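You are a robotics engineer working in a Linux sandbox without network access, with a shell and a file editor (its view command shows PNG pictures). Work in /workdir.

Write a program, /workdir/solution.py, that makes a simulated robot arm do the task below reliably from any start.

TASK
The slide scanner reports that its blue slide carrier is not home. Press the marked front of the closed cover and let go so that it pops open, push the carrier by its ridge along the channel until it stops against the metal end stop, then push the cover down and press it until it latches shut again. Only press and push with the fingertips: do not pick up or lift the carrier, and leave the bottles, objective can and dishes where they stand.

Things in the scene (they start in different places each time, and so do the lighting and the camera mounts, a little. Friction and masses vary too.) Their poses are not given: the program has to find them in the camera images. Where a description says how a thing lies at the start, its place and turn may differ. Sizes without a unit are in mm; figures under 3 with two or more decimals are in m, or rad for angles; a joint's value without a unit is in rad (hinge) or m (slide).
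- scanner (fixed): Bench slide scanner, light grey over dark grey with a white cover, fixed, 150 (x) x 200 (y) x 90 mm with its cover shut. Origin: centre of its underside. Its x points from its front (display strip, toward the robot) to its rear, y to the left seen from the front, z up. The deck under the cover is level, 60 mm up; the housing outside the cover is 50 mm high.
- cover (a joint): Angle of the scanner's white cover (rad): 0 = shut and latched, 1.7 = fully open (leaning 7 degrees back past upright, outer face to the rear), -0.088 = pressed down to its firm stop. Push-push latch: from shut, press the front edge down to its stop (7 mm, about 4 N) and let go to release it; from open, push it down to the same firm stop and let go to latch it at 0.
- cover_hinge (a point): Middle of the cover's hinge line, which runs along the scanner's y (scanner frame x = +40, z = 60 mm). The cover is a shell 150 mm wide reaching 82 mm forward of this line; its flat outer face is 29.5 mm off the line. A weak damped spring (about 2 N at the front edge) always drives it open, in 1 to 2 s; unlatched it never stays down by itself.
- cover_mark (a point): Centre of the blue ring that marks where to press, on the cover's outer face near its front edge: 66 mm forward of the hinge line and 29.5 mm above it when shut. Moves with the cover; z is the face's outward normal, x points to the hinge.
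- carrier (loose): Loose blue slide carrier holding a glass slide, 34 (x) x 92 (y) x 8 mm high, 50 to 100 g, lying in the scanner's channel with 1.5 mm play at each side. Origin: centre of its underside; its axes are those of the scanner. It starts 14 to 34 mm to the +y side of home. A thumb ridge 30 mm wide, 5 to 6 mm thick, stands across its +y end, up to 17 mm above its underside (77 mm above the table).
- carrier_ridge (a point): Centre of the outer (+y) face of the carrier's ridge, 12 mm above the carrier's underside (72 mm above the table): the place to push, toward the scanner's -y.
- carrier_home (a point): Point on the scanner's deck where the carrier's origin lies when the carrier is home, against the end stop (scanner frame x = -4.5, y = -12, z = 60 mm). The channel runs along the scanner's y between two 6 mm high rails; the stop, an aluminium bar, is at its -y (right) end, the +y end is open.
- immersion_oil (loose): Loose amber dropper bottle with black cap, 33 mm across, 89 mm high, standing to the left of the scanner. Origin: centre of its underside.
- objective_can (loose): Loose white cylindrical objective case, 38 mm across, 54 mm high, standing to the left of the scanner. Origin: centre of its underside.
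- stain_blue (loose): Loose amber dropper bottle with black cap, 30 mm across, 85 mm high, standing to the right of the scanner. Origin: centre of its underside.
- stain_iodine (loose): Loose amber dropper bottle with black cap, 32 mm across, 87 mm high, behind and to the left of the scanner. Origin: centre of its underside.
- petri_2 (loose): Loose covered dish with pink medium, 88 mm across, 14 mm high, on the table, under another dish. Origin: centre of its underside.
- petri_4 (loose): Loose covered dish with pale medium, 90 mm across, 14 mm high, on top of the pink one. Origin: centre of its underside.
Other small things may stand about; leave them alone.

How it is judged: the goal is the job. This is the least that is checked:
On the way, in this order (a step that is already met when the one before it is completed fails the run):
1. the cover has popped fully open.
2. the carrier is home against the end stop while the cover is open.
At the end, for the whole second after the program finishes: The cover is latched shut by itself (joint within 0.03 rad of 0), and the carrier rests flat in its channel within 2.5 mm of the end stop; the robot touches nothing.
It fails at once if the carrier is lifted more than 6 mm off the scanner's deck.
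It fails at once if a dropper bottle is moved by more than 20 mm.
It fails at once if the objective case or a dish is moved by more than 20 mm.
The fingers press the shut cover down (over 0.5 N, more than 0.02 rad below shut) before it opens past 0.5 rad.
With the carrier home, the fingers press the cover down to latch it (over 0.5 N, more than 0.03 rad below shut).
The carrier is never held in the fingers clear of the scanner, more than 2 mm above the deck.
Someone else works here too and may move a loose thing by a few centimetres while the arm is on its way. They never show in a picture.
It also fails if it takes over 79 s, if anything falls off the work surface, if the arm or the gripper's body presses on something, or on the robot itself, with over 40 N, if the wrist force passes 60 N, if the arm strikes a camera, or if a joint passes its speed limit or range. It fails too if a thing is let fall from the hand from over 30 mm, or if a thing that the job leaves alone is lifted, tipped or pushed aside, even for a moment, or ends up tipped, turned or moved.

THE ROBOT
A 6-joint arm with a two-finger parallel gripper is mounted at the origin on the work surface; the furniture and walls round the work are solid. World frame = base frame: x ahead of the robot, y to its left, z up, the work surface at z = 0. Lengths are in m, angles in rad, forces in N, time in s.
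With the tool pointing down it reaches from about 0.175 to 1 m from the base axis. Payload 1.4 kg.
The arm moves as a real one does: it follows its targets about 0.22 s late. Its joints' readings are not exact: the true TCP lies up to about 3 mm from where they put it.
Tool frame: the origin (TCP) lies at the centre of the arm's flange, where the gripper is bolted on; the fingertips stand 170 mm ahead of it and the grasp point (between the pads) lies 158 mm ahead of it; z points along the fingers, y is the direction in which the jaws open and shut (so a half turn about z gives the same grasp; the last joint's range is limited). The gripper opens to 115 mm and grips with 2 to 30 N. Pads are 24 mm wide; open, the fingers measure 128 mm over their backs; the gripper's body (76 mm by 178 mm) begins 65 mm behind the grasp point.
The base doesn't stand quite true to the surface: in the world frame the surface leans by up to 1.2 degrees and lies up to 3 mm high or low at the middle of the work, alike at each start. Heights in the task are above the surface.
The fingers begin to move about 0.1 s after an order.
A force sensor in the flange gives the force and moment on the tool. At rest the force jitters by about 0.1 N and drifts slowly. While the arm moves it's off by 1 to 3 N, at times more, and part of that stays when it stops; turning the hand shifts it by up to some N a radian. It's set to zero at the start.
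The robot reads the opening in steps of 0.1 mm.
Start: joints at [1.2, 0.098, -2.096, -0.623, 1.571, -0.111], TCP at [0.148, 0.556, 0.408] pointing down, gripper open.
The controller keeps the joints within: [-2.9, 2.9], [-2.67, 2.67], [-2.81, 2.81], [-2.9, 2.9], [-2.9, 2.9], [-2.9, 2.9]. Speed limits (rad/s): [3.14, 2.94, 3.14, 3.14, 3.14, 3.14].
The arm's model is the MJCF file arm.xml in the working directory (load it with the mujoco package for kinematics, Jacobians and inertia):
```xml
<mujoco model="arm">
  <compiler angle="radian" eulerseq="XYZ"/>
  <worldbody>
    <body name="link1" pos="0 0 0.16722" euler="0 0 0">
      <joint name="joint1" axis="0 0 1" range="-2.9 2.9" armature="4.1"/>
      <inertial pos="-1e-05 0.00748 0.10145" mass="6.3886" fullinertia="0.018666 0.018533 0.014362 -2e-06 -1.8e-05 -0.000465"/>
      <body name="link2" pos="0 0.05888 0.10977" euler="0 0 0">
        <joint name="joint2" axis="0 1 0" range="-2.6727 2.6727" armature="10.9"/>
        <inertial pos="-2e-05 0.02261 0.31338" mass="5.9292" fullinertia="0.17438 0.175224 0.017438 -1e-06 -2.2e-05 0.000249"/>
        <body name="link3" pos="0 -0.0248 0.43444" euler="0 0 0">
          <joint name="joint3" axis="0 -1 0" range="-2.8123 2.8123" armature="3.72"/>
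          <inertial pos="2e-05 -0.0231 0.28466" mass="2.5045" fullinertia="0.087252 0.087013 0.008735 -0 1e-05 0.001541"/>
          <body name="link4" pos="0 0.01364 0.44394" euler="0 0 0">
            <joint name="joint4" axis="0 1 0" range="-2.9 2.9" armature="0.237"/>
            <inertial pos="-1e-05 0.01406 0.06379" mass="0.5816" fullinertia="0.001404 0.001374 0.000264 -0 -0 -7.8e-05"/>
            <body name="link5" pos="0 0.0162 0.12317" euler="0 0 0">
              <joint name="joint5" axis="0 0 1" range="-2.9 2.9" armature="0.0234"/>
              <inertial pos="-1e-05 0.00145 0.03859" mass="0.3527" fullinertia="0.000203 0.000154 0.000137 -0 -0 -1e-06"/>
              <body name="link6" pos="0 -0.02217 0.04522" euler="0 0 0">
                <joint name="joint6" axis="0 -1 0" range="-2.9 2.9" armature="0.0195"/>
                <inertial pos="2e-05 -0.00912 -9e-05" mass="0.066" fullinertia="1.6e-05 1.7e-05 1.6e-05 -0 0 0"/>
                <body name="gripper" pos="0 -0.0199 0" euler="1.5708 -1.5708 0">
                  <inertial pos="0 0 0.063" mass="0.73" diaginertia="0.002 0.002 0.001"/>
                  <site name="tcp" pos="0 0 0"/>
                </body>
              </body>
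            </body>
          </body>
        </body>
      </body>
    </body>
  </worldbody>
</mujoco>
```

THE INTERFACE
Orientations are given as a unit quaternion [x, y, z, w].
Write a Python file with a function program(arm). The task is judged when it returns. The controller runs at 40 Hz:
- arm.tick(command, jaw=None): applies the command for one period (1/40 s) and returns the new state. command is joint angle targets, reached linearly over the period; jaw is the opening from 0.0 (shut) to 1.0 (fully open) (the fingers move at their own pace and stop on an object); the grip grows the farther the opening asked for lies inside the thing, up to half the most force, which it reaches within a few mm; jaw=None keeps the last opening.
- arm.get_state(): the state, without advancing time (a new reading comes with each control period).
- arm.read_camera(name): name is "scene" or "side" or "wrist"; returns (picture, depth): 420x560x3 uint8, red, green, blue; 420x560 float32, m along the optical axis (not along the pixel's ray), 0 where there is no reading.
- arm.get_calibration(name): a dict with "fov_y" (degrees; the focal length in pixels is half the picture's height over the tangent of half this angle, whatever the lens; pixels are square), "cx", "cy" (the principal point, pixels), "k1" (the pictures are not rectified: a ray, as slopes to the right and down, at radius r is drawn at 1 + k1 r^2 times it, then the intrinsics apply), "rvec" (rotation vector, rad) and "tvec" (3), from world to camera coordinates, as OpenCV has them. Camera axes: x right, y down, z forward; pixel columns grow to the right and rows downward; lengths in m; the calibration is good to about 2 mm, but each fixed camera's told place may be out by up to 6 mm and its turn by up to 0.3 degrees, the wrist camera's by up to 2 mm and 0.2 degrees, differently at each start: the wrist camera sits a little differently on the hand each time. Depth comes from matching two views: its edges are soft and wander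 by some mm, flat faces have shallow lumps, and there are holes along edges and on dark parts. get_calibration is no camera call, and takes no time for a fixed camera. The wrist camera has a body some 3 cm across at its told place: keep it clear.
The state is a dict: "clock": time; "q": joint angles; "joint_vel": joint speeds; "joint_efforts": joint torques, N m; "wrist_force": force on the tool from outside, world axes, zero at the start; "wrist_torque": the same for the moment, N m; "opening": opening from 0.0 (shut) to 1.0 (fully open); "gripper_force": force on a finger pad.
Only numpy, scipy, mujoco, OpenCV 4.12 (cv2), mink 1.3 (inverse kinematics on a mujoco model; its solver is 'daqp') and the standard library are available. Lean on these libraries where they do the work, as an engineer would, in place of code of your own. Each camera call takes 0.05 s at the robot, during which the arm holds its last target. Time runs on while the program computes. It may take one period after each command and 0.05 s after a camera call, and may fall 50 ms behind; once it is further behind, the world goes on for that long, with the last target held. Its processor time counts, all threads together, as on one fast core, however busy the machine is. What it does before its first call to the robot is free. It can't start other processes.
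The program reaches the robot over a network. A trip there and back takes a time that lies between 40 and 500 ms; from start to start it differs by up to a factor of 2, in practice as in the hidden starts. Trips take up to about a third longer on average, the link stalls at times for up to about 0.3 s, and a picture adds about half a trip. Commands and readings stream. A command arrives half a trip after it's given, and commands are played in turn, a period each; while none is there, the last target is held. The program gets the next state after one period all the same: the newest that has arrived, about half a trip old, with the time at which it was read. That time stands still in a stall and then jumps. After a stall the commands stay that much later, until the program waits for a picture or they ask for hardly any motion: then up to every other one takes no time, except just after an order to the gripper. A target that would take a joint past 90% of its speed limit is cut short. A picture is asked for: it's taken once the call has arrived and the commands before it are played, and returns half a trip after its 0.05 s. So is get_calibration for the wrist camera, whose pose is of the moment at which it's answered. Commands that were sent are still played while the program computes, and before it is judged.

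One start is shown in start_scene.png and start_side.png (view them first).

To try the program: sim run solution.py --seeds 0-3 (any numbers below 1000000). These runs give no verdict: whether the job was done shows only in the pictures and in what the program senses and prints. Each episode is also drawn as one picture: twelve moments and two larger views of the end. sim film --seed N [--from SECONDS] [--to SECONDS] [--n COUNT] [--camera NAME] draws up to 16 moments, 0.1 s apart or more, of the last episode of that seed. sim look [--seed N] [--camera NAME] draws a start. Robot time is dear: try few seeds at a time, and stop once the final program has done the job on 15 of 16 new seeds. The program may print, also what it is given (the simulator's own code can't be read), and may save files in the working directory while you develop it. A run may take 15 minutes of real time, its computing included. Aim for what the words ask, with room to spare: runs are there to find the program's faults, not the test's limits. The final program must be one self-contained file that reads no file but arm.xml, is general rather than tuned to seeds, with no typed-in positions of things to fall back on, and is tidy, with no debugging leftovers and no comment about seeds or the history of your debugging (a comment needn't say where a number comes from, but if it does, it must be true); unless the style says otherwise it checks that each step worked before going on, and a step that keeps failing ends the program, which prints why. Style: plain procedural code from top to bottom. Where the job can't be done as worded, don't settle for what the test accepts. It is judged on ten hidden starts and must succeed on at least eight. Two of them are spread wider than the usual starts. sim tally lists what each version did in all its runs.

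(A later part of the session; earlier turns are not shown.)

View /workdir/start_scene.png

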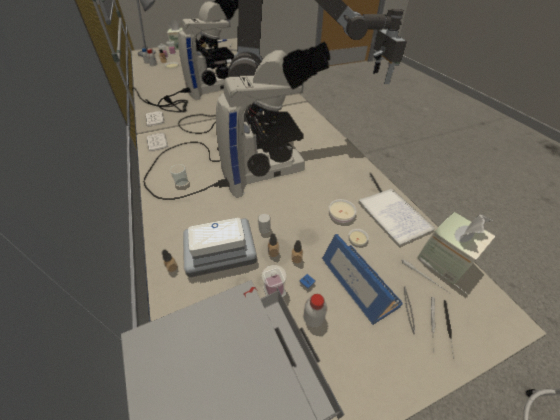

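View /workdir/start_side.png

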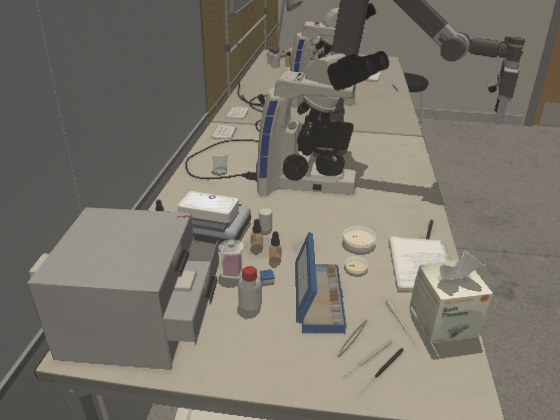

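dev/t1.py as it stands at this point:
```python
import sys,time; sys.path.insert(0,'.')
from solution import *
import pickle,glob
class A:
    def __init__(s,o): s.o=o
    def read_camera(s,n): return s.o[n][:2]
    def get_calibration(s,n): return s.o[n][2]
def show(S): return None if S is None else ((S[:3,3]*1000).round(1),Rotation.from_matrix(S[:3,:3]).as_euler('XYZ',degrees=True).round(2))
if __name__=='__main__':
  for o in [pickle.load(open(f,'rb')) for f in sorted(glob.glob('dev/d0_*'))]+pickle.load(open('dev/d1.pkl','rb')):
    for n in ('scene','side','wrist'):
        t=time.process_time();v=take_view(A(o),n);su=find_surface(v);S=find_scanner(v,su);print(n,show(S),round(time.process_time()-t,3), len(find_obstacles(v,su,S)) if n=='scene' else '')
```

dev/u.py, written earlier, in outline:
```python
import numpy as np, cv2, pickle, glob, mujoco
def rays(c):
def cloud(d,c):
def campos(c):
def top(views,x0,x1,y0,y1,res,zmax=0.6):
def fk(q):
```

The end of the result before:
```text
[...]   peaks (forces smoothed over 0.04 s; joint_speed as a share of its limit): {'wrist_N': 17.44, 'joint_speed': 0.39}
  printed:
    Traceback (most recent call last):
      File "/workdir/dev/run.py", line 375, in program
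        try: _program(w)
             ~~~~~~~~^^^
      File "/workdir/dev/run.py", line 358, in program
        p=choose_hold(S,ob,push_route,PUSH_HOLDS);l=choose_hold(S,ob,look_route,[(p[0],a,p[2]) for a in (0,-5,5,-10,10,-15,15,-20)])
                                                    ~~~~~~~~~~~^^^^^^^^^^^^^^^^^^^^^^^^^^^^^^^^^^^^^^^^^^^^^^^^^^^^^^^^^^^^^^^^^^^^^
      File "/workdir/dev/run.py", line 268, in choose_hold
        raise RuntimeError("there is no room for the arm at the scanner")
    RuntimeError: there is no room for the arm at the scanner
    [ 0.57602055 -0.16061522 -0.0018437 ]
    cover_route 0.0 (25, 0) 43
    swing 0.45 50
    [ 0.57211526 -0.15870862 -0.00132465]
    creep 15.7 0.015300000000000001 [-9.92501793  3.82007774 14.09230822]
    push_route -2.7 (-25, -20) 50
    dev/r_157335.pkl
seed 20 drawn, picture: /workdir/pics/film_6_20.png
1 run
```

```bash
cd /workdir; cat > dev/tr.py <<'E'
from t1 import *
L,V,K=pickle.load(open(sys.argv[1],'rb'));S=K['S'];t0,t1,st=float(sys.argv[2]),float(sys.argv[3]),int(sys.argv[4])
np.set_printoptions(suppress=True,precision=2,linewidth=200)
for r in L[(L[:,0]>=t0)&(L[:,0]<=t1)][::st]:
    print('%.2f'%r[0],to_frame(S,hand_pose(r[1:7])[:3,3])*1000,to_frame(S,hand_pose(r[7:13])[:3,3])*1000,r[13:16]@S[:3,:3])
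E
cat > dev/vw.py <<'E'
from t1 import *
ims=[]
for f in sys.argv[1:]:
    ims+=[v[1][...,::-1] for v in pickle.load(open(f,'rb'))[1]]
while len(ims)%3: ims.append(ims[0]*0)
cv2.imwrite('pics/v.png',np.vstack([np.hstack(ims[i:i+3]) for i in range(0,len(ims),3)]))
E
python dev/tr.py dev/r_157335.pkl 6.5 17.5 5; python dev/vw.py dev/r_157335.pkl
```

View /workdir/pics/v.png

```text
6.50 [-30.86   0.   100.36] [-29.18   0.33 102.46] [ 6.34 -1.11 -0.94]
6.62 [-30.86   0.   100.36] [-29.69   0.16 101.7 ] [ 6.45 -1.58 -1.05]
6.75 [-30.86   0.   100.36] [-30.29   0.11 101.02] [ 6.3  -1.08 -1.04]
6.88 [-30.86   0.   100.36] [-30.56   0.06 100.68] [ 6.13 -1.32 -1.44]
7.00 [-30.86   0.   100.36] [-30.68   0.03 100.53] [ 6.04 -1.29 -0.95]
7.12 [-30.86   0.   100.21] [-30.76   0.01 100.45] [ 5.94 -1.39 -1.25]
7.25 [-30.86   0.    99.96] [-30.81   0.   100.41] [ 5.97 -1.58 -1.34]
7.38 [-30.86   0.    99.71] [-30.82  -0.   100.37] [ 5.96 -1.56 -1.38]
7.50 [-30.86   0.    99.46] [-30.83   0.   100.2 ] [ 5.61 -1.29 -1.11]
7.62 [-30.86   0.    99.21] [-30.86   0.    99.96] [ 5.99 -1.53 -1.41]
7.75 [-30.86   0.    98.96] [-30.86   0.    99.71] [ 5.74 -1.38 -1.36]
7.88 [-30.86   0.    98.71] [-30.86  -0.01  99.47] [ 5.92 -0.93 -1.32]
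8.00 [-30.86   0.    98.46] [-30.86   0.    99.23] [ 5.87 -0.99 -1.42]
8.12 [-30.86   0.    98.21] [-30.86  -0.    98.98] [ 6.12 -0.83 -1.38]
8.25 [-30.86   0.    97.96] [-30.86   0.    98.73] [ 6.04 -0.99 -1.26]
8.38 [-30.86   0.    97.71] [-30.86  -0.    98.47] [ 5.82 -1.45 -1.23]
8.50 [-30.86   0.    97.46] [-30.86  -0.    98.23] [ 5.88 -1.25 -1.39]
8.62 [-30.86   0.    97.21] [-30.86  -0.01  97.98] [ 6.02 -1.1  -1.32]
8.75 [-30.86   0.    96.96] [-30.86  -0.    97.73] [ 5.89 -1.36 -1.47]
8.88 [-30.86   0.    96.71] [-30.86  -0.    97.48] [ 5.93 -1.46 -1.21]
9.00 [-30.86   0.    96.46] [-30.86  -0.    97.23] [ 6.24 -1.73 -1.53]
9.12 [-30.86   0.    96.21] [-30.86  -0.01  96.98] [ 6.08 -1.55 -1.44]
9.25 [-30.86   0.    95.96] [-30.86  -0.    96.73] [ 5.86 -1.47 -1.25]
9.38 [-30.86   0.    95.71] [-30.86   0.    96.48] [ 6.06 -1.67 -0.63]
9.50 [-30.86   0.    95.46] [-30.86   0.    96.24] [ 5.96 -1.25 -0.85]
9.62 [-30.86   0.    95.21] [-30.86   0.01  95.98] [ 6.37 -1.4  -0.97]
9.75 [-30.86   0.    94.96] [-30.86   0.01  95.73] [ 6.32 -1.39 -0.88]
9.88 [-30.86   0.    94.71] [-30.86   0.    95.48] [ 6.07 -1.37 -0.91]
10.00 [-30.86   0.    94.46] [-30.86   0.    95.23] [ 6.13 -1.27 -0.56]
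10.12 [-30.86   0.    94.21] [-30.86   0.01  94.98] [ 6.28 -1.56 -0.88]
10.25 [-30.86   0.    93.96] [-30.86   0.    94.73] [ 6.02 -1.32 -1.03]
10.38 [-30.86   0.    93.71] [-30.86   0.02  94.48] [ 6.45 -1.22 -0.78]
10.50 [-30.86   0.    93.46] [-30.86   0.01  94.23] [ 6.17 -1.27 -1.33]
10.62 [-30.86   0.    93.21] [-30.86   0.    93.99] [ 6.08 -1.13 -1.28]
10.75 [-30.86   0.    92.96] [-30.85   0.01  93.74] [ 5.92 -1.14 -1.16]
10.88 [-30.86   0.    92.71] [-30.85  -0.06  93.48] [ 5.82 -1.47 -1.18]
11.00 [-30.86   0.    92.46] [-30.86  -0.06  93.23] [ 5.75 -1.38 -1.1 ]
11.12 [-30.86   0.    92.21] [-30.86  -0.06  92.98] [ 5.36 -2.11 -0.85]
11.25 [-30.86   0.    91.96] [-30.85  -0.07  92.73] [ 4.99 -1.72 -0.35]
11.38 [-30.86   0.    91.71] [-30.84  -0.06  92.55] [ 5.02 -1.43  0.44]
11.50 [-30.86   0.    91.46] [-30.87  -0.06  92.35] [ 4.43 -1.53  0.8 ]
11.62 [-30.86   0.    91.21] [-30.95  -0.06  92.07] [ 3.88 -1.17  1.69]
11.75 [-30.86   0.    90.96] [-31.06  -0.05  91.73] [ 3.45 -1.11  1.94]
11.88 [-30.86   0.    90.71] [-31.14  -0.05  91.39] [ 2.83 -1.33  1.8 ]
12.00 [-30.86   0.    90.46] [-31.2   -0.04  91.1 ] [ 2.06 -1.6   2.28]
12.12 [-30.86   0.    90.21] [-31.21  -0.04  90.83] [ 2.1  -1.82  2.29]
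12.25 [-30.86   0.    89.96] [-31.06  -0.04  90.64] [ 1.74 -1.77  2.41]
12.38 [-30.86   0.    89.71] [-30.93  -0.05  90.45] [ 1.27 -1.8   2.52]
12.50 [-30.86   0.    89.46] [-30.93  -0.05  90.22] [ 0.89 -1.77  1.95]
12.62 [-30.86   0.    89.21] [-30.98  -0.05  89.93] [ 1.58 -1.82  1.63]
12.75 [-30.86   0.    88.96] [-30.88  -0.05  89.71] [ 0.93 -1.77  2.03]
12.88 [-30.86   0.    88.71] [-30.9   -0.05  89.46] [ 1.7  -1.72  1.39]
13.00 [-30.86   0.    88.46] [-30.87  -0.05  89.22] [ 1.05 -1.66  1.61]
13.12 [-30.86   0.    88.21] [-30.89  -0.06  88.96] [ 0.6  -1.65  1.82]
13.25 [-30.86   0.    87.96] [-30.93  -0.05  88.7 ] [ 0.67 -1.52  2.2 ]
13.38 [-30.86   0.    87.71] [-30.97  -0.05  88.44] [ 0.53 -1.09  1.85]
13.50 [-30.86   0.    87.46] [-30.93  -0.05  88.21] [ 0.48 -0.86  2.48]
13.62 [-30.86   0.    87.21] [-30.9   -0.05  87.96] [ 0.44 -0.92  2.5 ]
13.75 [-30.86   0.    86.96] [-30.89  -0.05  87.73] [ 0.34 -1.05  2.85]
13.88 [-30.86   0.    86.71] [-30.94  -0.05  87.44] [ 0.22 -1.14  2.44]
14.00 [-30.86   0.    86.46] [-30.87  -0.05  87.22] [ 0.38 -1.32  2.19]
14.12 [-30.86   0.    86.21] [-30.9   -0.05  86.97] [ 0.22 -1.13  1.82]
14.25 [-30.86   0.    85.96] [-30.91  -0.04  86.69] [ 0.88 -0.98  2.08]
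14.38 [-30.86   0.    85.71] [-30.82  -0.05  86.55] [ 0.22 -0.68  3.77]
14.50 [-30.86   0.    85.46] [-30.79  -0.06  86.48] [-0.39 -0.75  5.19]
14.62 [-30.86   0.    85.21] [-30.77  -0.05  86.4 ] [-1.54 -0.66  6.94]
14.75 [-30.86   0.    85.06] [-30.74  -0.06  86.33] [-2.36 -0.35  8.5 ]
14.88 [-30.86   0.    85.06] [-30.72  -0.05  86.25] [-3.7  -0.54 10.19]
15.00 [-30.86   0.    85.06] [-30.7   -0.06  86.19] [-4.06 -0.26 11.89]
15.12 [-30.86   0.    85.06] [-30.69  -0.06  86.17] [-4.67 -0.59 12.55]
15.25 [-30.86   0.    85.06] [-30.7   -0.06  86.16] [-4.72 -0.57 12.69]
15.38 [-30.86   0.    85.06] [-30.69  -0.07  86.16] [-4.76 -0.4  12.92]
15.50 [-30.86   0.    85.06] [-30.69  -0.06  86.16] [-4.86 -0.54 12.87]
15.62 [-30.86   0.    85.06] [-30.69  -0.07  86.16] [-5.03 -0.67 12.71]
15.75 [-30.86   0.    85.12] [-30.7   -0.06  86.16] [-4.86 -0.6  12.95]
15.88 [-30.86   0.    87.4 ] [-30.69  -0.06  86.16] [-4.7  -0.56 13.02]
16.00 [-30.86   0.    94.89] [-30.7   -0.07  86.16] [-4.78 -0.45 13.03]
16.12 [-30.86   0.   108.  ] [-30.7   -0.06  86.16] [-4.38 -0.4  12.61]
16.25 [-30.86   0.   125.15] [-30.98  -0.01  87.5 ] [ 5.8  -0.79 -0.83]
16.38 [-30.86   0.   143.54] [-31.34   0.04  94.51] [ 6.25 -1.54 -2.02]
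16.50 [-30.86   0.   160.07] [-30.99  -0.06 108.09] [ 5.84 -1.48 -1.59]
16.62 [-30.86   0.   172.14] [-30.38  -0.2  125.27] [ 6.65 -1.   -1.72]
16.75 [-30.86   0.   178.48] [-30.06  -0.29 142.85] [ 5.69 -1.14 -1.57]
16.88 [-30.86   0.   179.99] [-30.01  -0.2  158.3 ] [ 6.07 -1.75 -1.18]
17.00 [-27.49   1.33 180.  ] [-30.14  -0.11 169.6 ] [ 6.54 -0.69 -1.17]
17.12 [ -7.93   9.01 180.  ] [-30.46  -0.05 175.79] [ 6.53 -1.67 -1.2 ]
17.25 [ 14.    17.64 180.  ] [-30.46   0.25 178.04] [ 5.67 -1.52 -1.92]
17.38 [ 20.  20. 180.] [-23.64   3.15 180.21] [ 5.52 -2.51 -1.74]
17.50 [ 20.  20. 180.] [ -6.06   9.38 181.19] [ 5.59 -2.11 -1.59]
```

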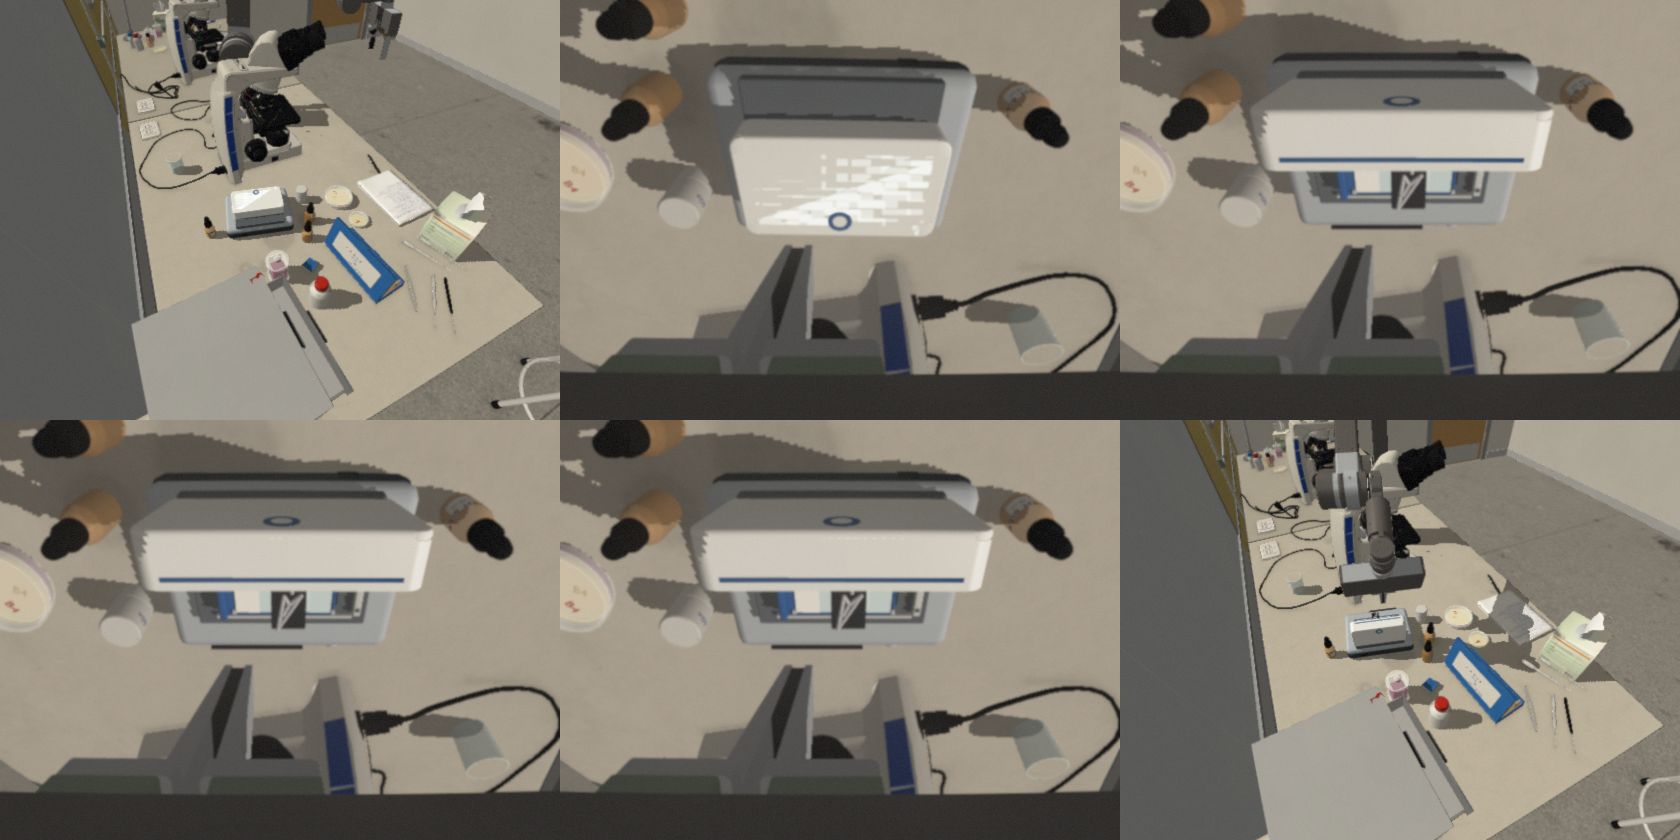

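```bash
cd /workdir; cat > dev/t4.py <<'E'
from t1 import *
from u import scatter
L,V,K=pickle.load(open(sys.argv[1],'rb'));S=K['S'];i=int(sys.argv[2])
v=take_view(A({'w':V[i][1:4]}),'w');P=to_frame(S,v['points'][v['valid']]);C=V[i][1][v['valid']][:,::-1];o=np.argsort(P[:,2]);P=P[o];C=C[o]
k=abs(P[:,1])<.02;k2=abs(P[:,0]+.008)<.008
a=scatter(P,C,1,0,(-.11,.11),(-.08,.1),4000,.01)[::1];b=scatter(P[k],C[k]//2,0,2,(-.11,.11),(.04,.16),4000,.01);c=scatter(P[k2],C[k2]//1.5,1,2,(-.11,.11),(.04,.16),4000,.01)
d=cv2.resize(V[i][1][70:290,150:420,::-1],a.shape[1::-1],interpolation=cv2.INTER_CUBIC)
cv2.imwrite('pics/v.png',np.vstack([np.hstack([a,d]),np.hstack([c,b])]))
E
python dev/t4.py dev/r_157335.pkl 3
```

View /workdir/pics/v.png

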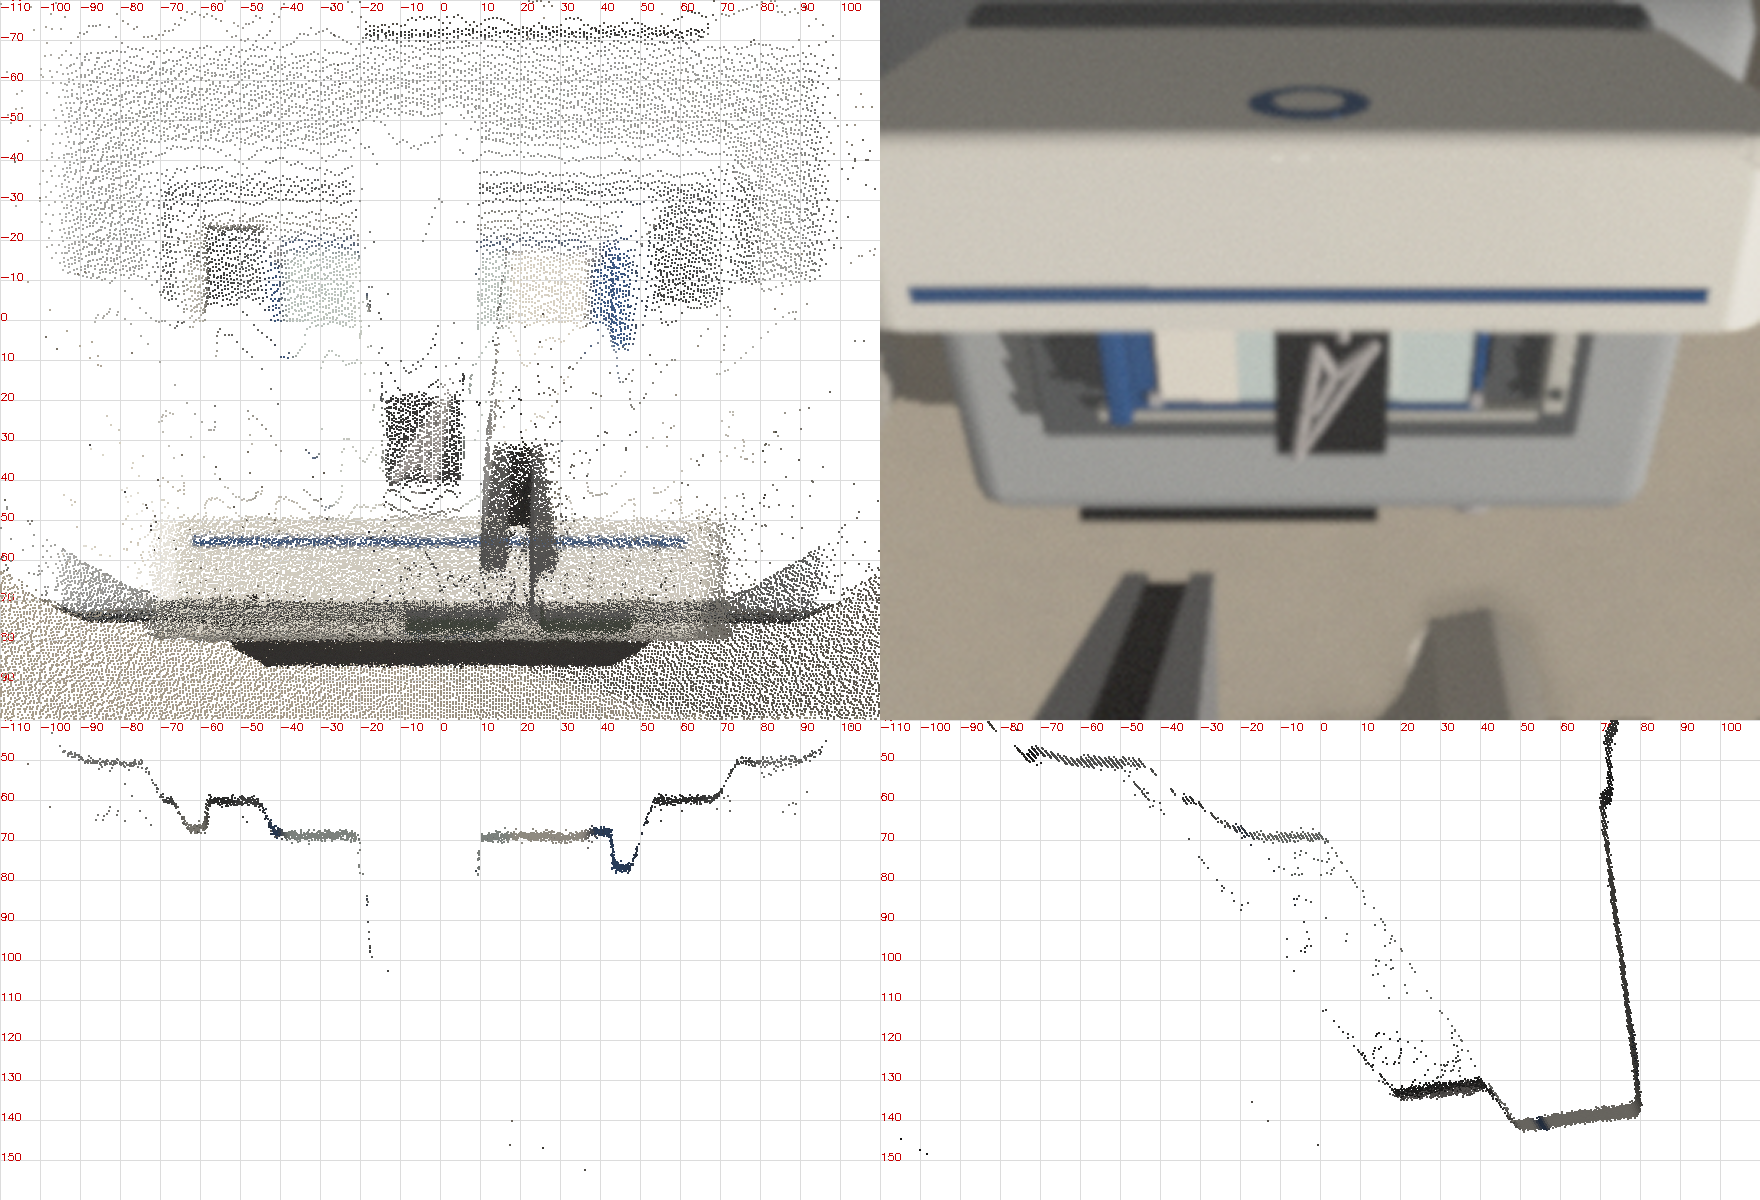

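```bash
cd /workdir; cat > solution.py <<'E'
"""Open the slide scanner, push its carrier home and latch the cover again.

All the work is done with the tips of the shut fingers. Poses are 4x4 matrices:
`scanner` is the scanner's pose, and a hand pose has its origin between the fingertips.
A hold is a posture of the arm together with the hand's rotation in the scanner's frame.
`q` is the last joint target sent to the arm.
"""
import cv2
import mink
import mujoco
import numpy as np
from scipy.interpolate import BPoly
from scipy.spatial import cKDTree
from scipy.spatial.transform import Rotation, Slerp

RATE = 40
TRIES = 3
X, Y, Z = np.eye(3)

# The scanner, in its own frame.
HINGE = np.array([0.040, 0.0, 0.060])
COVER_LENGTH, COVER_WIDTH, COVER_DEPTH = 0.082, 0.150, 0.0295
COVER_TOP = HINGE[2] + COVER_DEPTH
MARK_REACH = 0.066
STRIPE_HEIGHT = 0.005  # of the blue stripe on the cover's front wall, above the rim
OPEN_ANGLE, STOP_ANGLE = 1.7, -0.088
HOME = np.array([-0.0045, -0.012, 0.060])
CARRIER_LENGTH, RIDGE_THICKNESS, RIDGE_TOP = 0.092, 0.0055, 0.077
RIDGE_HOME = HOME[1] + CARRIER_LENGTH / 2

# The way of working.
HOVER_HEIGHT = 0.180   # fingertips clear of the swinging cover
PUSH_HEIGHT = 0.068    # of the fingers' lowest corner: over the rails, under the ridge's top
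AJAR_ANGLE = 0.07      # cover angle at which a press begins
STAND_OFF = 0.012      # gap left when the fingers come down beside the ridge or the cover
CREEP_SPEED = 0.0025   # slow, since the news of a contact comes late
PRESS_FORCE, PUSH_FORCE, SNAG_FORCE = 8.0, 5.0, 12.0
HOME_TOLERANCE = 0.0018
AMPLE_CLEARANCE, LEAST_CLEARANCE = 0.035, 0.005

# The robot.
TIP_OFFSET = 0.170
TIP_HALF_SIZE = np.array([0.011, 0.0065, 0.0])
# Rounded boxes round the links: body, centre, half sizes, corner radius.
LINK_BOXES = [
    ("link2", (0, 0.031, 0.217), (0.046, 0.027, 0.217), 0.0),
    ("link3", (0, 0, 0), (0.055, 0.085, 0.055), 0.03),
    ("link3", (0, -0.027, 0.222), (0.034, 0.025, 0.222), 0.0),
    ("link4", (0, -0.030, 0), (0.041, 0.078, 0.041), 0.02),
    ("link4", (0, 0.016, 0.090), (0.028, 0.028, 0.090), 0.02),
    ("link5", (0, 0.002, 0.045), (0.026, 0.044, 0.026), 0.01),
    ("gripper", (0, 0, 0.034), (0.022, 0.089, 0.040), 0.0),          # body
    ("gripper", (0, 0, 0.083), (0.020, 0.033, 0.010), 0.0),          # finger slides
    ("gripper", (0, 0, 0.130), (0.012, 0.010, 0.040), 0.0),          # fingers
    ("gripper", (-0.038, 0, 0.072), (0.018, 0.016, 0.022), 0.0),     # bracket
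    ("gripper", (0.065, 0.021, 0.019), (0.02, 0.02, 0.02), 0.015),   # wrist camera
]
# Postures: joints 2 to 6, roughly. The wrist either trails the hand, as at the start, or is
# folded out beyond it, which lets the hand stand upright close behind something tall.
TRAILING = (0.4, -1.8, -0.4, 1.57, 0.0)
FOLDED_LEFT = (0.7, -1.4, 2.3, -1.57, 2.7)
FOLDED_RIGHT = (0.7, -1.4, 2.3, -1.57, -2.7)

MODEL = mujoco.MjModel.from_xml_path("arm.xml")
DATA = mujoco.MjData(MODEL)
IK_STATE = mink.Configuration(MODEL)
IK_TASK = mink.FrameTask("tcp", "site", position_cost=1.0, orientation_cost=0.3, lm_damping=0.5)


# ---------------------------------------------------------------- kinematics

def make_pose(rotation, position):
    pose = np.eye(4)
    pose[:3, :3], pose[:3, 3] = rotation, position
    return pose


def shifted(pose, shift):
    return make_pose(pose[:3, :3], pose[:3, 3] + shift)


def to_frame(frame, points):
    return (points - frame[:3, 3]) @ frame[:3, :3]


def from_frame(frame, points):
    return points @ frame[:3, :3].T + frame[:3, 3]


def hand_pose(q):
    DATA.qpos[:] = q
    mujoco.mj_kinematics(MODEL, DATA)
    rotation = DATA.site("tcp").xmat.reshape(3, 3)
    return make_pose(rotation, DATA.site("tcp").xpos + TIP_OFFSET * rotation[:, 2])


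def solve_joints(pose, near, margin=0.01):
    """Joint angles near `near` for a hand pose, or None if it is out of reach."""
    IK_STATE.update(np.array(near))
    IK_TASK.set_target(mink.SE3.from_matrix(shifted(pose, -TIP_OFFSET * pose[:3, 2])))
    for _ in range(20):
        step = mink.solve_ik(IK_STATE, [IK_TASK], 1.0, "daqp", damping=1e-6, limits=[])
        IK_STATE.integrate_inplace(step, 1.0)
        if np.abs(step).max() < 1e-3:
            q = IK_STATE.q.copy()
            in_range = np.all(np.abs(q) < MODEL.jnt_range[:, 1] - margin)
            elbow_bent = q[2] < -0.3 - 2 * margin
            return q if in_range and elbow_bent else None
    return None


def posture_joints(pose, posture, margin):
    return solve_joints(pose, [np.arctan2(pose[1, 3], pose[0, 3]), *posture], margin)


def distances(q, points):
    """Distance from the arm to each point."""
    DATA.qpos[:] = q
    mujoco.mj_kinematics(MODEL, DATA)
    least = np.full(len(points), np.inf)
    for name, centre, half_sizes, radius in LINK_BOXES:
        body = DATA.body(name)
        local = (points - body.xpos) @ body.xmat.reshape(3, 3) - centre
        outside = np.maximum(np.abs(local) - half_sizes + radius, 0.0)
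        least = np.minimum(least, np.sqrt(np.einsum("ij,ij->i", outside, outside)) - radius)
    return least


# ---------------------------------------------------------------- poses in the scanner's frame

def cover_axes(angle):
    """Directions from the hinge to the cover's front edge and out of its outer face."""
    turn = Rotation.from_euler("y", angle)
    return turn.apply(-X), turn.apply(Z)


def tip_extent(rotation, direction):
    """How far the fingertips' corners stand out from their centre along a direction."""
    return np.abs(direction @ rotation) @ TIP_HALF_SIZE


def look_pose(rotation):
    """Hand pose from which the wrist camera sees the scanner past the fingers."""
    x, y, _ = -rotation @ [0.02, 0.02, HOVER_HEIGHT - COVER_TOP]
    return make_pose(rotation, [min(x, 0.02), y, HOVER_HEIGHT])


def cover_pose(rotation, angle, gap=0.0):
    """Hand pose with the fingertips `gap` off the mark when the cover stands at `angle`."""
    forward, outward = cover_axes(angle)
    reach = MARK_REACH + TIP_HALF_SIZE[0] * rotation[0, 2] * forward[0]
    height = COVER_DEPTH + tip_extent(rotation, outward) + gap
    return make_pose(rotation, HINGE + reach * forward + height * outward)


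def ridge_pose(rotation, ridge):
    """Hand pose with the fingers against the ridge when its outer face is at y = `ridge`."""
    return make_pose(rotation, [HOME[0], ridge + tip_extent(rotation, Y),
                                PUSH_HEIGHT + tip_extent(rotation, Z)])


def above(pose):
    return shifted(pose, (HOVER_HEIGHT - pose[2, 3]) * Z)


# ---------------------------------------------------------------- vision

def take_view(arm, name):
    """A picture with the camera's place and each pixel's ray and point, in world axes."""
    picture, depth = arm.read_camera(name)
    calibration = arm.get_calibration(name)
    focal = depth.shape[0] / 2 / np.tan(np.radians(calibration["fov_y"]) / 2)
    matrix = np.array([[focal, 0, calibration["cx"]], [0, focal, calibration["cy"]], [0, 0, 1]])
    pixels = np.dstack(np.indices(depth.shape, np.float32)[::-1]).reshape(-1, 1, 2)
    slopes = cv2.undistortPoints(pixels, matrix, np.array([calibration["k1"], 0, 0, 0]))
    rotation = Rotation.from_rotvec(calibration["rvec"]).as_matrix()
    eye = -rotation.T @ calibration["tvec"]
    rays = np.dstack([slopes.reshape(*depth.shape, 2), np.ones(depth.shape)]) @ rotation
    return {"picture": picture.astype(np.float32), "eye": eye, "rays": rays,
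            "points": eye + rays * depth[..., None], "valid": depth > 0}


def cast(view, frame, height):
    """Where each pixel's ray meets the plane z = `height` of a frame, in that frame."""
    eye, rays = to_frame(frame, view["eye"]), view["rays"] @ frame[:3, :3]
    return eye + rays * ((height - eye[2]) / rays[..., 2:])


def blue_pixels(view, white):
    """Mask of the blue pixels, given a mask of mostly white ones in the same light."""
    colours = view["picture"] / np.median(view["picture"][white], axis=0)
    return colours[..., 2] > 1.15 * colours[..., 0] + 0.03


def find_surface(view):
    """A frame that lies in the work surface, with z along its normal."""
    points = view["points"][view["valid"]][::7]
    points = points[np.hypot(points[:, 0], points[:, 1]) < 1.0]
    terms = np.column_stack([points[:, :2], np.ones(len(points))])
    plane = np.zeros(3)
    for band in (0.025, 0.012, 0.006, 0.003, 0.003):
        near = np.abs(points[:, 2] - terms @ plane) < band
        plane = np.linalg.lstsq(terms[near], points[near, 2], rcond=None)[0]
    tilt = Rotation.from_rotvec([plane[1], -plane[0], 0.0])
    return make_pose(tilt.as_matrix(), plane[2] * Z)


def find_shut_scanner(view):
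    """The scanner's pose, from the outline of its shut cover and the blue ring, or None."""
    surface = find_surface(view)
    heights = to_frame(surface, view["points"])[..., 2]
    level = (view["valid"] & (np.abs(heights - COVER_TOP) < 0.012)).astype(np.uint8)
    level = cv2.morphologyEx(level, cv2.MORPH_OPEN, np.ones((3, 3), np.uint8))
    count, labels, stats, _ = cv2.connectedComponentsWithStats(level)
    for label in range(1, count):
        if stats[label, cv2.CC_STAT_AREA] < 300:
            continue
        top = np.median(heights[labels == label])
        face = ((labels == label) & (np.abs(heights - top) < 0.004)).astype(np.uint8)
        face = cv2.medianBlur(face, 5)
        face = cv2.morphologyEx(face, cv2.MORPH_CLOSE, np.ones((9, 9), np.uint8)) > 0
        if face.sum() < 200:
            continue
        spots = cast(view, surface, top)[..., :2]
        centre, sides, turn = cv2.minAreaRect(spots[face].astype(np.float32))
        if not np.allclose(sorted(sides), [COVER_LENGTH, COVER_WIDTH], atol=0.018):
            continue
        on_cover = np.linalg.norm(spots - centre, axis=2) < COVER_LENGTH / 2 - 0.002
        ring_spots = spots[on_cover & blue_pixels(view, face)]
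        if len(ring_spots) < 4:
            continue
        ring = ring_spots.mean(axis=0)
        yaw = np.radians(turn + (90 if sides[0] > sides[1] else 0))
        if (centre - ring) @ [np.cos(yaw), np.sin(yaw)] < 0:
            yaw += np.pi
        rotation = Rotation.from_euler("z", yaw).as_matrix()
        ring_offset = (ring - centre) @ rotation[:2, :2]
        if np.allclose(ring_offset, [COVER_LENGTH / 2 - MARK_REACH, 0.0], atol=0.009):
            mark = HINGE + [-MARK_REACH, 0.0, COVER_DEPTH]
            return surface @ make_pose(rotation, [*ring, top] - rotation @ mark)
    return None


def find_open_scanner(view, scanner):
    """The scanner's pose corrected by the stripe on its cover, or None unless fully open."""
    forward, outward = cover_axes(OPEN_ANGLE)
    wall = scanner @ make_pose(np.column_stack([outward, Y, forward]),
                               HINGE + COVER_LENGTH * forward + STRIPE_HEIGHT * outward)
    local = to_frame(wall, view["points"])
    on_wall = view["valid"] & np.all(np.abs(local - 0.01 * X) < [0.010, 0.06, 0.012], axis=2)
    if on_wall.sum() < 500:
        return None
    spots = cast(view, wall, np.median(local[on_wall, 2]))
    at_wall = np.all(np.abs(spots[..., :2]) < [0.012, COVER_WIDTH / 2], axis=2)
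    at_wall &= view["valid"] & (np.abs(local[..., 2]) < 0.015)
    at_wall = cv2.morphologyEx(at_wall.astype(np.uint8), cv2.MORPH_CLOSE, np.ones((13, 13))) > 0
    stripe = spots[at_wall & blue_pixels(view, on_wall)]
    if len(stripe) < 100 or np.ptp(stripe[:, 1]) < 0.10:
        return None
    centre = np.percentile(stripe, [1, 99], axis=0).mean(axis=0)
    return shifted(scanner, wall[:3, :3] @ centre)


def find_ridge(view, scanner):
    """The y of the ridge's outer face in the scanner's frame, or None."""
    x, y, z = to_frame(scanner, view["points"][view["valid"]]).T
    red, _, blue = view["picture"][view["valid"]].T
    on_top = ((np.abs(x - HOME[0]) < 0.014) & (np.abs(z - RIDGE_TOP) < 0.003)
              & (y > RIDGE_HOME - 0.015) & (y < RIDGE_HOME + 0.07) & (blue > 1.15 * red))
    if on_top.sum() < 20:
        return None
    return np.median(y[on_top]) + RIDGE_THICKNESS / 2


def find_obstacles(view, scanner, q):
    """Points on the things round the scanner that stand taller than it does, robot left out."""
    points = view["points"][view["valid"]]
    local = to_frame(scanner, points)
    points = points[(local[:, 2] > COVER_TOP + 0.03)
                    & (np.hypot(local[:, 0], local[:, 1]) < 0.55)
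                    & (np.hypot(points[:, 0], points[:, 1]) > 0.18)]
    points = points[distances(q, points) > 0.03]
    points = points[cKDTree(points).query(points, 8)[0][:, -1] < 0.009]  # drop stray readings
    return points[np.unique(np.round(points / 0.012), axis=0, return_index=True)[1]]


# ---------------------------------------------------------------- planning

def list_holds(postures, leans, roll=0):
    """Holds with the fingers down and the camera to the scanner's rear, least spun first.

    The hand leans to the rear, rolls to the left and spins on its axis (degrees).
    A folded wrist needs the spin to keep the last joint in its range.
    """
    spins = (0,) if postures == [TRAILING] else (0, 10, 20, 30, 40)
    return [(posture, Rotation.from_euler("YXZX", [lean, -roll, np.sign(posture[-1]) * spin, 180],
                                          degrees=True).as_matrix())
            for spin in spins for lean in leans for posture in postures]


def look_route(rotation):
    return [look_pose(rotation)]


def cover_route(rotation):
    pressed, behind = cover_pose(rotation, STOP_ANGLE), cover_pose(rotation, OPEN_ANGLE, STAND_OFF)
    return [pressed, above(pressed), look_pose(rotation), above(behind), behind]


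def push_route(rotation):
    first, last = ridge_pose(rotation, RIDGE_HOME + 0.05), ridge_pose(rotation, RIDGE_HOME)
    return [first, last, above(last), above(first)]


def choose_hold(scanner, obstacles, route, holds):
    """The first hold with ample room along a route, or else the roomiest."""
    best, best_room = None, LEAST_CLEARANCE
    for posture, rotation in holds:
        room = np.inf
        for pose in route(rotation):
            q = posture_joints(scanner @ pose, posture, margin=0.06)
            room = 0.0 if q is None else min(room, distances(q, obstacles).min(initial=np.inf))
            if room <= best_room:
                break
        if room > best_room:
            best, best_room = (posture, rotation), room
        if room >= AMPLE_CLEARANCE:
            break
    if best is None:
        raise RuntimeError("there is no room for the arm at the scanner")
    print(route.__name__, best[0][-1], Rotation.from_matrix(best[1] @ np.diag([1, -1, -1])).as_euler("YXZ", degrees=True)[::2].round(), round(best_room * 1000)) #DBG
    return best


def plan_swing(q, goal, scanner, obstacles):
    """A joint-space curve to `goal` that raises the shoulder to pass over what is in the way."""
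    over_cover = np.mgrid[-0.05:0.09:15j, -0.08:0.08:17j, 0.148:0.148:1j].reshape(3, -1).T
    obstacles = np.vstack([obstacles, from_frame(scanner, over_cover)])
    shares = np.linspace(0, 1, 31)[1:-1]
    allowance = 0.05 * np.sin(np.pi * shares)  # more room is wanted where the arm is fast
    best, best_room = None, LEAST_CLEARANCE
    for lift in (0.1, 0.25, 0.45, 0.6, 0.8, 1.0):
        raised = np.array([0, -lift, 0, 0, 0, 0])
        curve = BPoly(np.array([q, q + raised, goal + raised, goal])[:, None], [0, 1])
        room = min([distances(step, obstacles).min() for step in curve(shares)] - allowance)
        if room > best_room:
            best, best_room = curve, room
        if room >= 0.02:
            break
    if best is None:
        raise RuntimeError("there is no clear way to the scanner")
    print("swing", lift, round(best_room * 1000)) #DBG
    return best


# ---------------------------------------------------------------- motion

def smooth_shares(seconds):
    """Shares of a move from rest to rest, one for each control period."""
    return (1 - np.cos(np.linspace(0, np.pi, int(seconds * RATE) + 2)[1:])) / 2


def steady_line(start, goal, speed):
    """Poses along a line at an even speed, one for each control period."""
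    shift = goal[:3, 3] - start[:3, 3]
    shares = np.linspace(0, 1, int(np.linalg.norm(shift) / speed * RATE) + 2)
    return [shifted(start, share * shift) for share in shares]


def send(arm, q, pose):
    """Aim the hand at a pose for one period; returns the joint target and the arm's state."""
    q = solve_joints(pose, q)
    if q is None:
        raise RuntimeError("a pose on the way is out of the arm's reach")
    return q, arm.tick(q)


def move(arm, q, goal, speed=0.12):
    """Move the fingertips in a straight line at a mean speed."""
    start = hand_pose(q)
    ends = Rotation.from_matrix([start[:3, :3], goal[:3, :3]])
    turn, shift = Slerp([0, 1], ends), goal[:3, 3] - start[:3, 3]
    seconds = max(0.4, np.linalg.norm(shift) / speed, (ends[0].inv() * ends[1]).magnitude() / 0.5)
    for share in smooth_shares(seconds):
        q, _ = send(arm, q, make_pose(turn(share).as_matrix(), start[:3, 3] + share * shift))
    return q


def swing(arm, q, pose, posture, scanner, obstacles):
    """Go over the obstacles to a hand pose given in the scanner's frame, fingers shut."""
    goal = posture_joints(scanner @ pose, posture, margin=0.01)
    if goal is None:
        raise RuntimeError("the scanner is out of the arm's reach")
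    curve = plan_swing(q, goal, scanner, obstacles)
    travel = np.abs(np.diff(curve(np.linspace(0, 1, 20)), axis=0)).sum(axis=0)
    mean_speeds = [0.5, 0.35, 0.5, 0.95, 0.95, 0.95]
    for share in smooth_shares(max(1.2, *travel / mean_speeds)):
        arm.tick(curve(share), jaw=0.0)
    return goal


def settle(arm, q):
    """Wait until the arm reports that it is at its target; returns the mean wrist force there."""
    for _ in range(int(1.5 * RATE)):
        if np.abs(arm.tick(q)["q"] - q).max() < 1e-3:
            break
    return np.mean([arm.tick(q)["wrist_force"] for _ in range(6)], axis=0)


def feel(arm, q, scanner, poses, free_force, limit, direction=None):
    """Follow poses in the scanner's frame until the force on the hand grows by `limit`.

    With a direction, only the force along it counts. Returns the joint target and
    whether the force ended the move.
    """
    forces, clock = [], None
    for pose in poses:
        q, state = send(arm, q, scanner @ pose)
        while state["clock"] == clock:  # the link has stalled: do not go on blind
            state = arm.tick(q)
        clock = state["clock"]
        forces.append((state["wrist_force"] - free_force) @ scanner[:3, :3])
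        force = np.mean(forces[-3:], axis=0)
        if (np.linalg.norm(force) if direction is None else force @ direction) > limit:
            print("felt", round(clock, 1), force.round(1), (to_frame(scanner, hand_pose(state["q"])[:3, 3]) * 1000).round(1)) #DBG
            return q, True
    return q, False


def look(arm, q, scanner, rotation):
    """Go to the viewing pose and take a wrist picture at rest."""
    goal = scanner @ look_pose(rotation)
    if not np.allclose(hand_pose(q), goal, atol=1e-3):
        q = move(arm, q, goal)
    settle(arm, q)
    return q, take_view(arm, "wrist")


# ---------------------------------------------------------------- the steps of the job

def survey(arm, q):
    """The scanner's rough pose and the tall things round it, from the fixed cameras."""
    for _ in range(TRIES):
        view = take_view(arm, "scene")
        scanner = find_shut_scanner(view)
        if scanner is None:
            scanner = find_shut_scanner(take_view(arm, "side"))
        if scanner is not None:
            return scanner, find_obstacles(view, scanner, q)
    raise RuntimeError("the fixed cameras do not show a shut scanner")


def locate(arm, q, rough, rotation):
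    """The scanner's pose, from the wrist camera."""
    for _ in range(TRIES):
        q, view = look(arm, q, rough, rotation)
        scanner = find_shut_scanner(view)
        if scanner is not None:
            return q, scanner
    raise RuntimeError("the wrist camera does not show a shut scanner")


def press_and_let_go(arm, q, scanner, rotation, force):
    """From just over the mark, press the cover to its firm stop and rise out of its way."""
    free_force = settle(arm, q)
    angles = np.arange(AJAR_ANGLE, STOP_ANGLE - 0.13, -CREEP_SPEED / MARK_REACH / RATE)
    poses = (cover_pose(rotation, angle) for angle in angles)
    q, _ = feel(arm, q, scanner, poses, free_force, force, Z)
    return move(arm, q, scanner @ above(cover_pose(rotation, 0.0)), speed=0.08)


def open_cover(arm, q, scanner, rotation):
    for attempt in range(TRIES):
        q = move(arm, q, scanner @ cover_pose(rotation, AJAR_ANGLE))
        q = press_and_let_go(arm, q, scanner, rotation, PRESS_FORCE + 3 * attempt)
        for _ in range(TRIES):
            q, view = look(arm, q, scanner, rotation)
            if find_open_scanner(view, scanner) is not None:
                return q
            if find_shut_scanner(view) is not None:
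                break
        else:
            raise RuntimeError("the cover is seen neither shut nor fully open")
    raise RuntimeError("the cover does not unlatch")


def inspect_carrier(arm, q, scanner, rotation):
    """The open scanner's pose and the y of the carrier's ridge, from the wrist camera."""
    for _ in range(TRIES):
        q, view = look(arm, q, scanner, rotation)
        found = find_open_scanner(view, scanner)
        ridge = None if found is None else find_ridge(view, found)
        if ridge is not None:
            print("ridge", round((ridge - RIDGE_HOME) * 1000, 1), "shift", (to_frame(scanner, found[:3, 3]) * 1000).round(1)); KEEP.setdefault("S2", found) #DBG
            return q, found, ridge
    raise RuntimeError("the wrist camera does not show the carrier under an open cover")


def push_carrier(arm, q, scanner, rotation, ridge):
    """Come down beside the ridge and push until something stops it; tells if anything did."""
    start = ridge_pose(rotation, ridge + STAND_OFF)
    entry = shifted(start, (RIDGE_TOP + 0.003 - PUSH_HEIGHT) * Z)
    nearly_home = ridge_pose(rotation, RIDGE_HOME + 0.004)
    past_home = ridge_pose(rotation, RIDGE_HOME - 0.010)
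    q = move(arm, q, scanner @ above(start))
    q = move(arm, q, scanner @ entry)
    free_force = settle(arm, q)
    q, landed = feel(arm, q, scanner, steady_line(entry, start, 0.008), free_force, PUSH_FORCE, Z)
    stopped = False
    if not landed:
        poses = (steady_line(start, nearly_home, 0.012)
                 + steady_line(nearly_home, past_home, CREEP_SPEED))
        q, stopped = feel(arm, q, scanner, poses, free_force, PUSH_FORCE, Y)
    away = shifted(np.linalg.inv(scanner) @ hand_pose(q), 0.006 * (Z if landed else Y))
    q = move(arm, q, scanner @ away, speed=0.01)
    return move(arm, q, scanner @ above(away)), stopped


def home_carrier(arm, q, scanner, obstacles):
    holds = (list_holds([TRAILING], (0, 8, 15), roll=8)
             + list_holds([FOLDED_LEFT, FOLDED_RIGHT], (-10, -15, -20, -5, -25, 0, 5), roll=8))
    posture, push_rotation = choose_hold(scanner, obstacles, push_route, holds)
    holds = list_holds([posture], (0, -5, 5, -10, 10, -15, 15, -20))
    _, look_rotation = choose_hold(scanner, obstacles, look_route, holds)
    q = swing(arm, q, look_pose(look_rotation), posture, scanner, obstacles)
    # The arm's errors differ from posture to posture, so the scanner is located afresh.
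    q, scanner, ridge = inspect_carrier(arm, q, scanner, look_rotation)
    for _ in range(TRIES):
        q, stopped = push_carrier(arm, q, scanner, push_rotation, ridge)
        q, scanner, ridge = inspect_carrier(arm, q, scanner, look_rotation)
        if stopped and ridge - RIDGE_HOME < HOME_TOLERANCE:
            return q
    raise RuntimeError("the carrier does not come up against its end stop "
                       f"(seen {1000 * (ridge - RIDGE_HOME):.1f} mm from home)")


def latch_cover(arm, q, scanner, obstacles, rotation):
    behind = cover_pose(rotation, OPEN_ANGLE, STAND_OFF)
    sweep = steady_line(behind, cover_pose(rotation, OPEN_ANGLE), 0.03)
    sweep += [cover_pose(rotation, OPEN_ANGLE + share * (AJAR_ANGLE - OPEN_ANGLE))
              for share in smooth_shares(3.0)]
    for attempt in range(TRIES):
        q = swing(arm, q, above(behind), TRAILING, scanner, obstacles)
        q = move(arm, q, scanner @ behind, speed=0.08)
        q, snagged = feel(arm, q, scanner, sweep, settle(arm, q), SNAG_FORCE)
        if snagged:
            q = move(arm, q, scanner @ above(np.linalg.inv(scanner) @ hand_pose(q)))
        else:
            q = press_and_let_go(arm, q, scanner, rotation, PRESS_FORCE + 3 * attempt)
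        q, view = look(arm, q, scanner, rotation)
        if find_shut_scanner(view) is not None:
            return q
    raise RuntimeError("the cover does not latch")


def program(arm):
    q = arm.get_state()["q"]
    try:
        rough, obstacles = survey(arm, q)
        holds = list_holds([TRAILING], (25, 30, 20, 35, 15, 40, 10, 5))
        _, rotation = choose_hold(rough, obstacles, cover_route, holds)
        q = swing(arm, q, look_pose(rotation), TRAILING, rough, obstacles)
        q, scanner = locate(arm, q, rough, rotation)
        print("scanner", (scanner[:3, 3] * 1000).round(1), np.degrees(np.arctan2([scanner[1, 0], rough[1, 0]], [scanner[0, 0], rough[0, 0]])).round(1), ((scanner - rough)[:3, 3] * 1000).round(1)); KEEP["S"] = scanner #DBG
        obstacles = obstacles + scanner[:3, 3] - rough[:3, 3]  # take out the fixed camera's error
        KEEP["ob"] = obstacles #DBG
        q = open_cover(arm, q, scanner, rotation)
        q = home_carrier(arm, q, scanner, obstacles)
        latch_cover(arm, q, scanner, obstacles, rotation)
    except RuntimeError as reason:
        print(f"Stopped: {reason}.")
    else:
        print("Done: the carrier is home and the cover is latched.")
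E
cat solution.py dev/wrap.py > dev/run.py; sim run dev/run.py --seeds 20
```

```text
seed 20: stopped at 0.31 s: the program stopped with an error, or used up its computing time (0.31 s)
  peaks (forces smoothed over 0.04 s; joint_speed as a share of its limit): {'wrist_N': 0.03, 'joint_speed': 0.0}
  printed:
    Traceback (most recent call last):
      File "/workdir/dev/run.py", line 588, in program
        try: _program(w)
             ~~~~~~~~^^^
      File "/workdir/dev/run.py", line 560, in program
        holds = list_holds([TRAILING], (25, 30, 20, 35, 15, 40, 10, 5))
      File "/workdir/dev/run.py", line 296, in list_holds
        return [(posture, Rotation.from_euler("YXZX", [lean, -roll, np.sign(posture[-1]) * spin, 180],
                          ~~~~~~~~~~~~~~~~~~~^^^^^^^^^^^^^^^^^^^^^^^^^^^^^^^^^^^^^^^^^^^^^^^^^^^^^^^^^
      File "scipy/spatial/transform/_rotation.pyx", line 1413, in scipy.spatial.transform._rotation.Rotation.from_euler
    ValueError: Expected axis specification to be a non-empty string of upto 3 characters, got YXZX
    dev/r_157335.pkl
1 run
```

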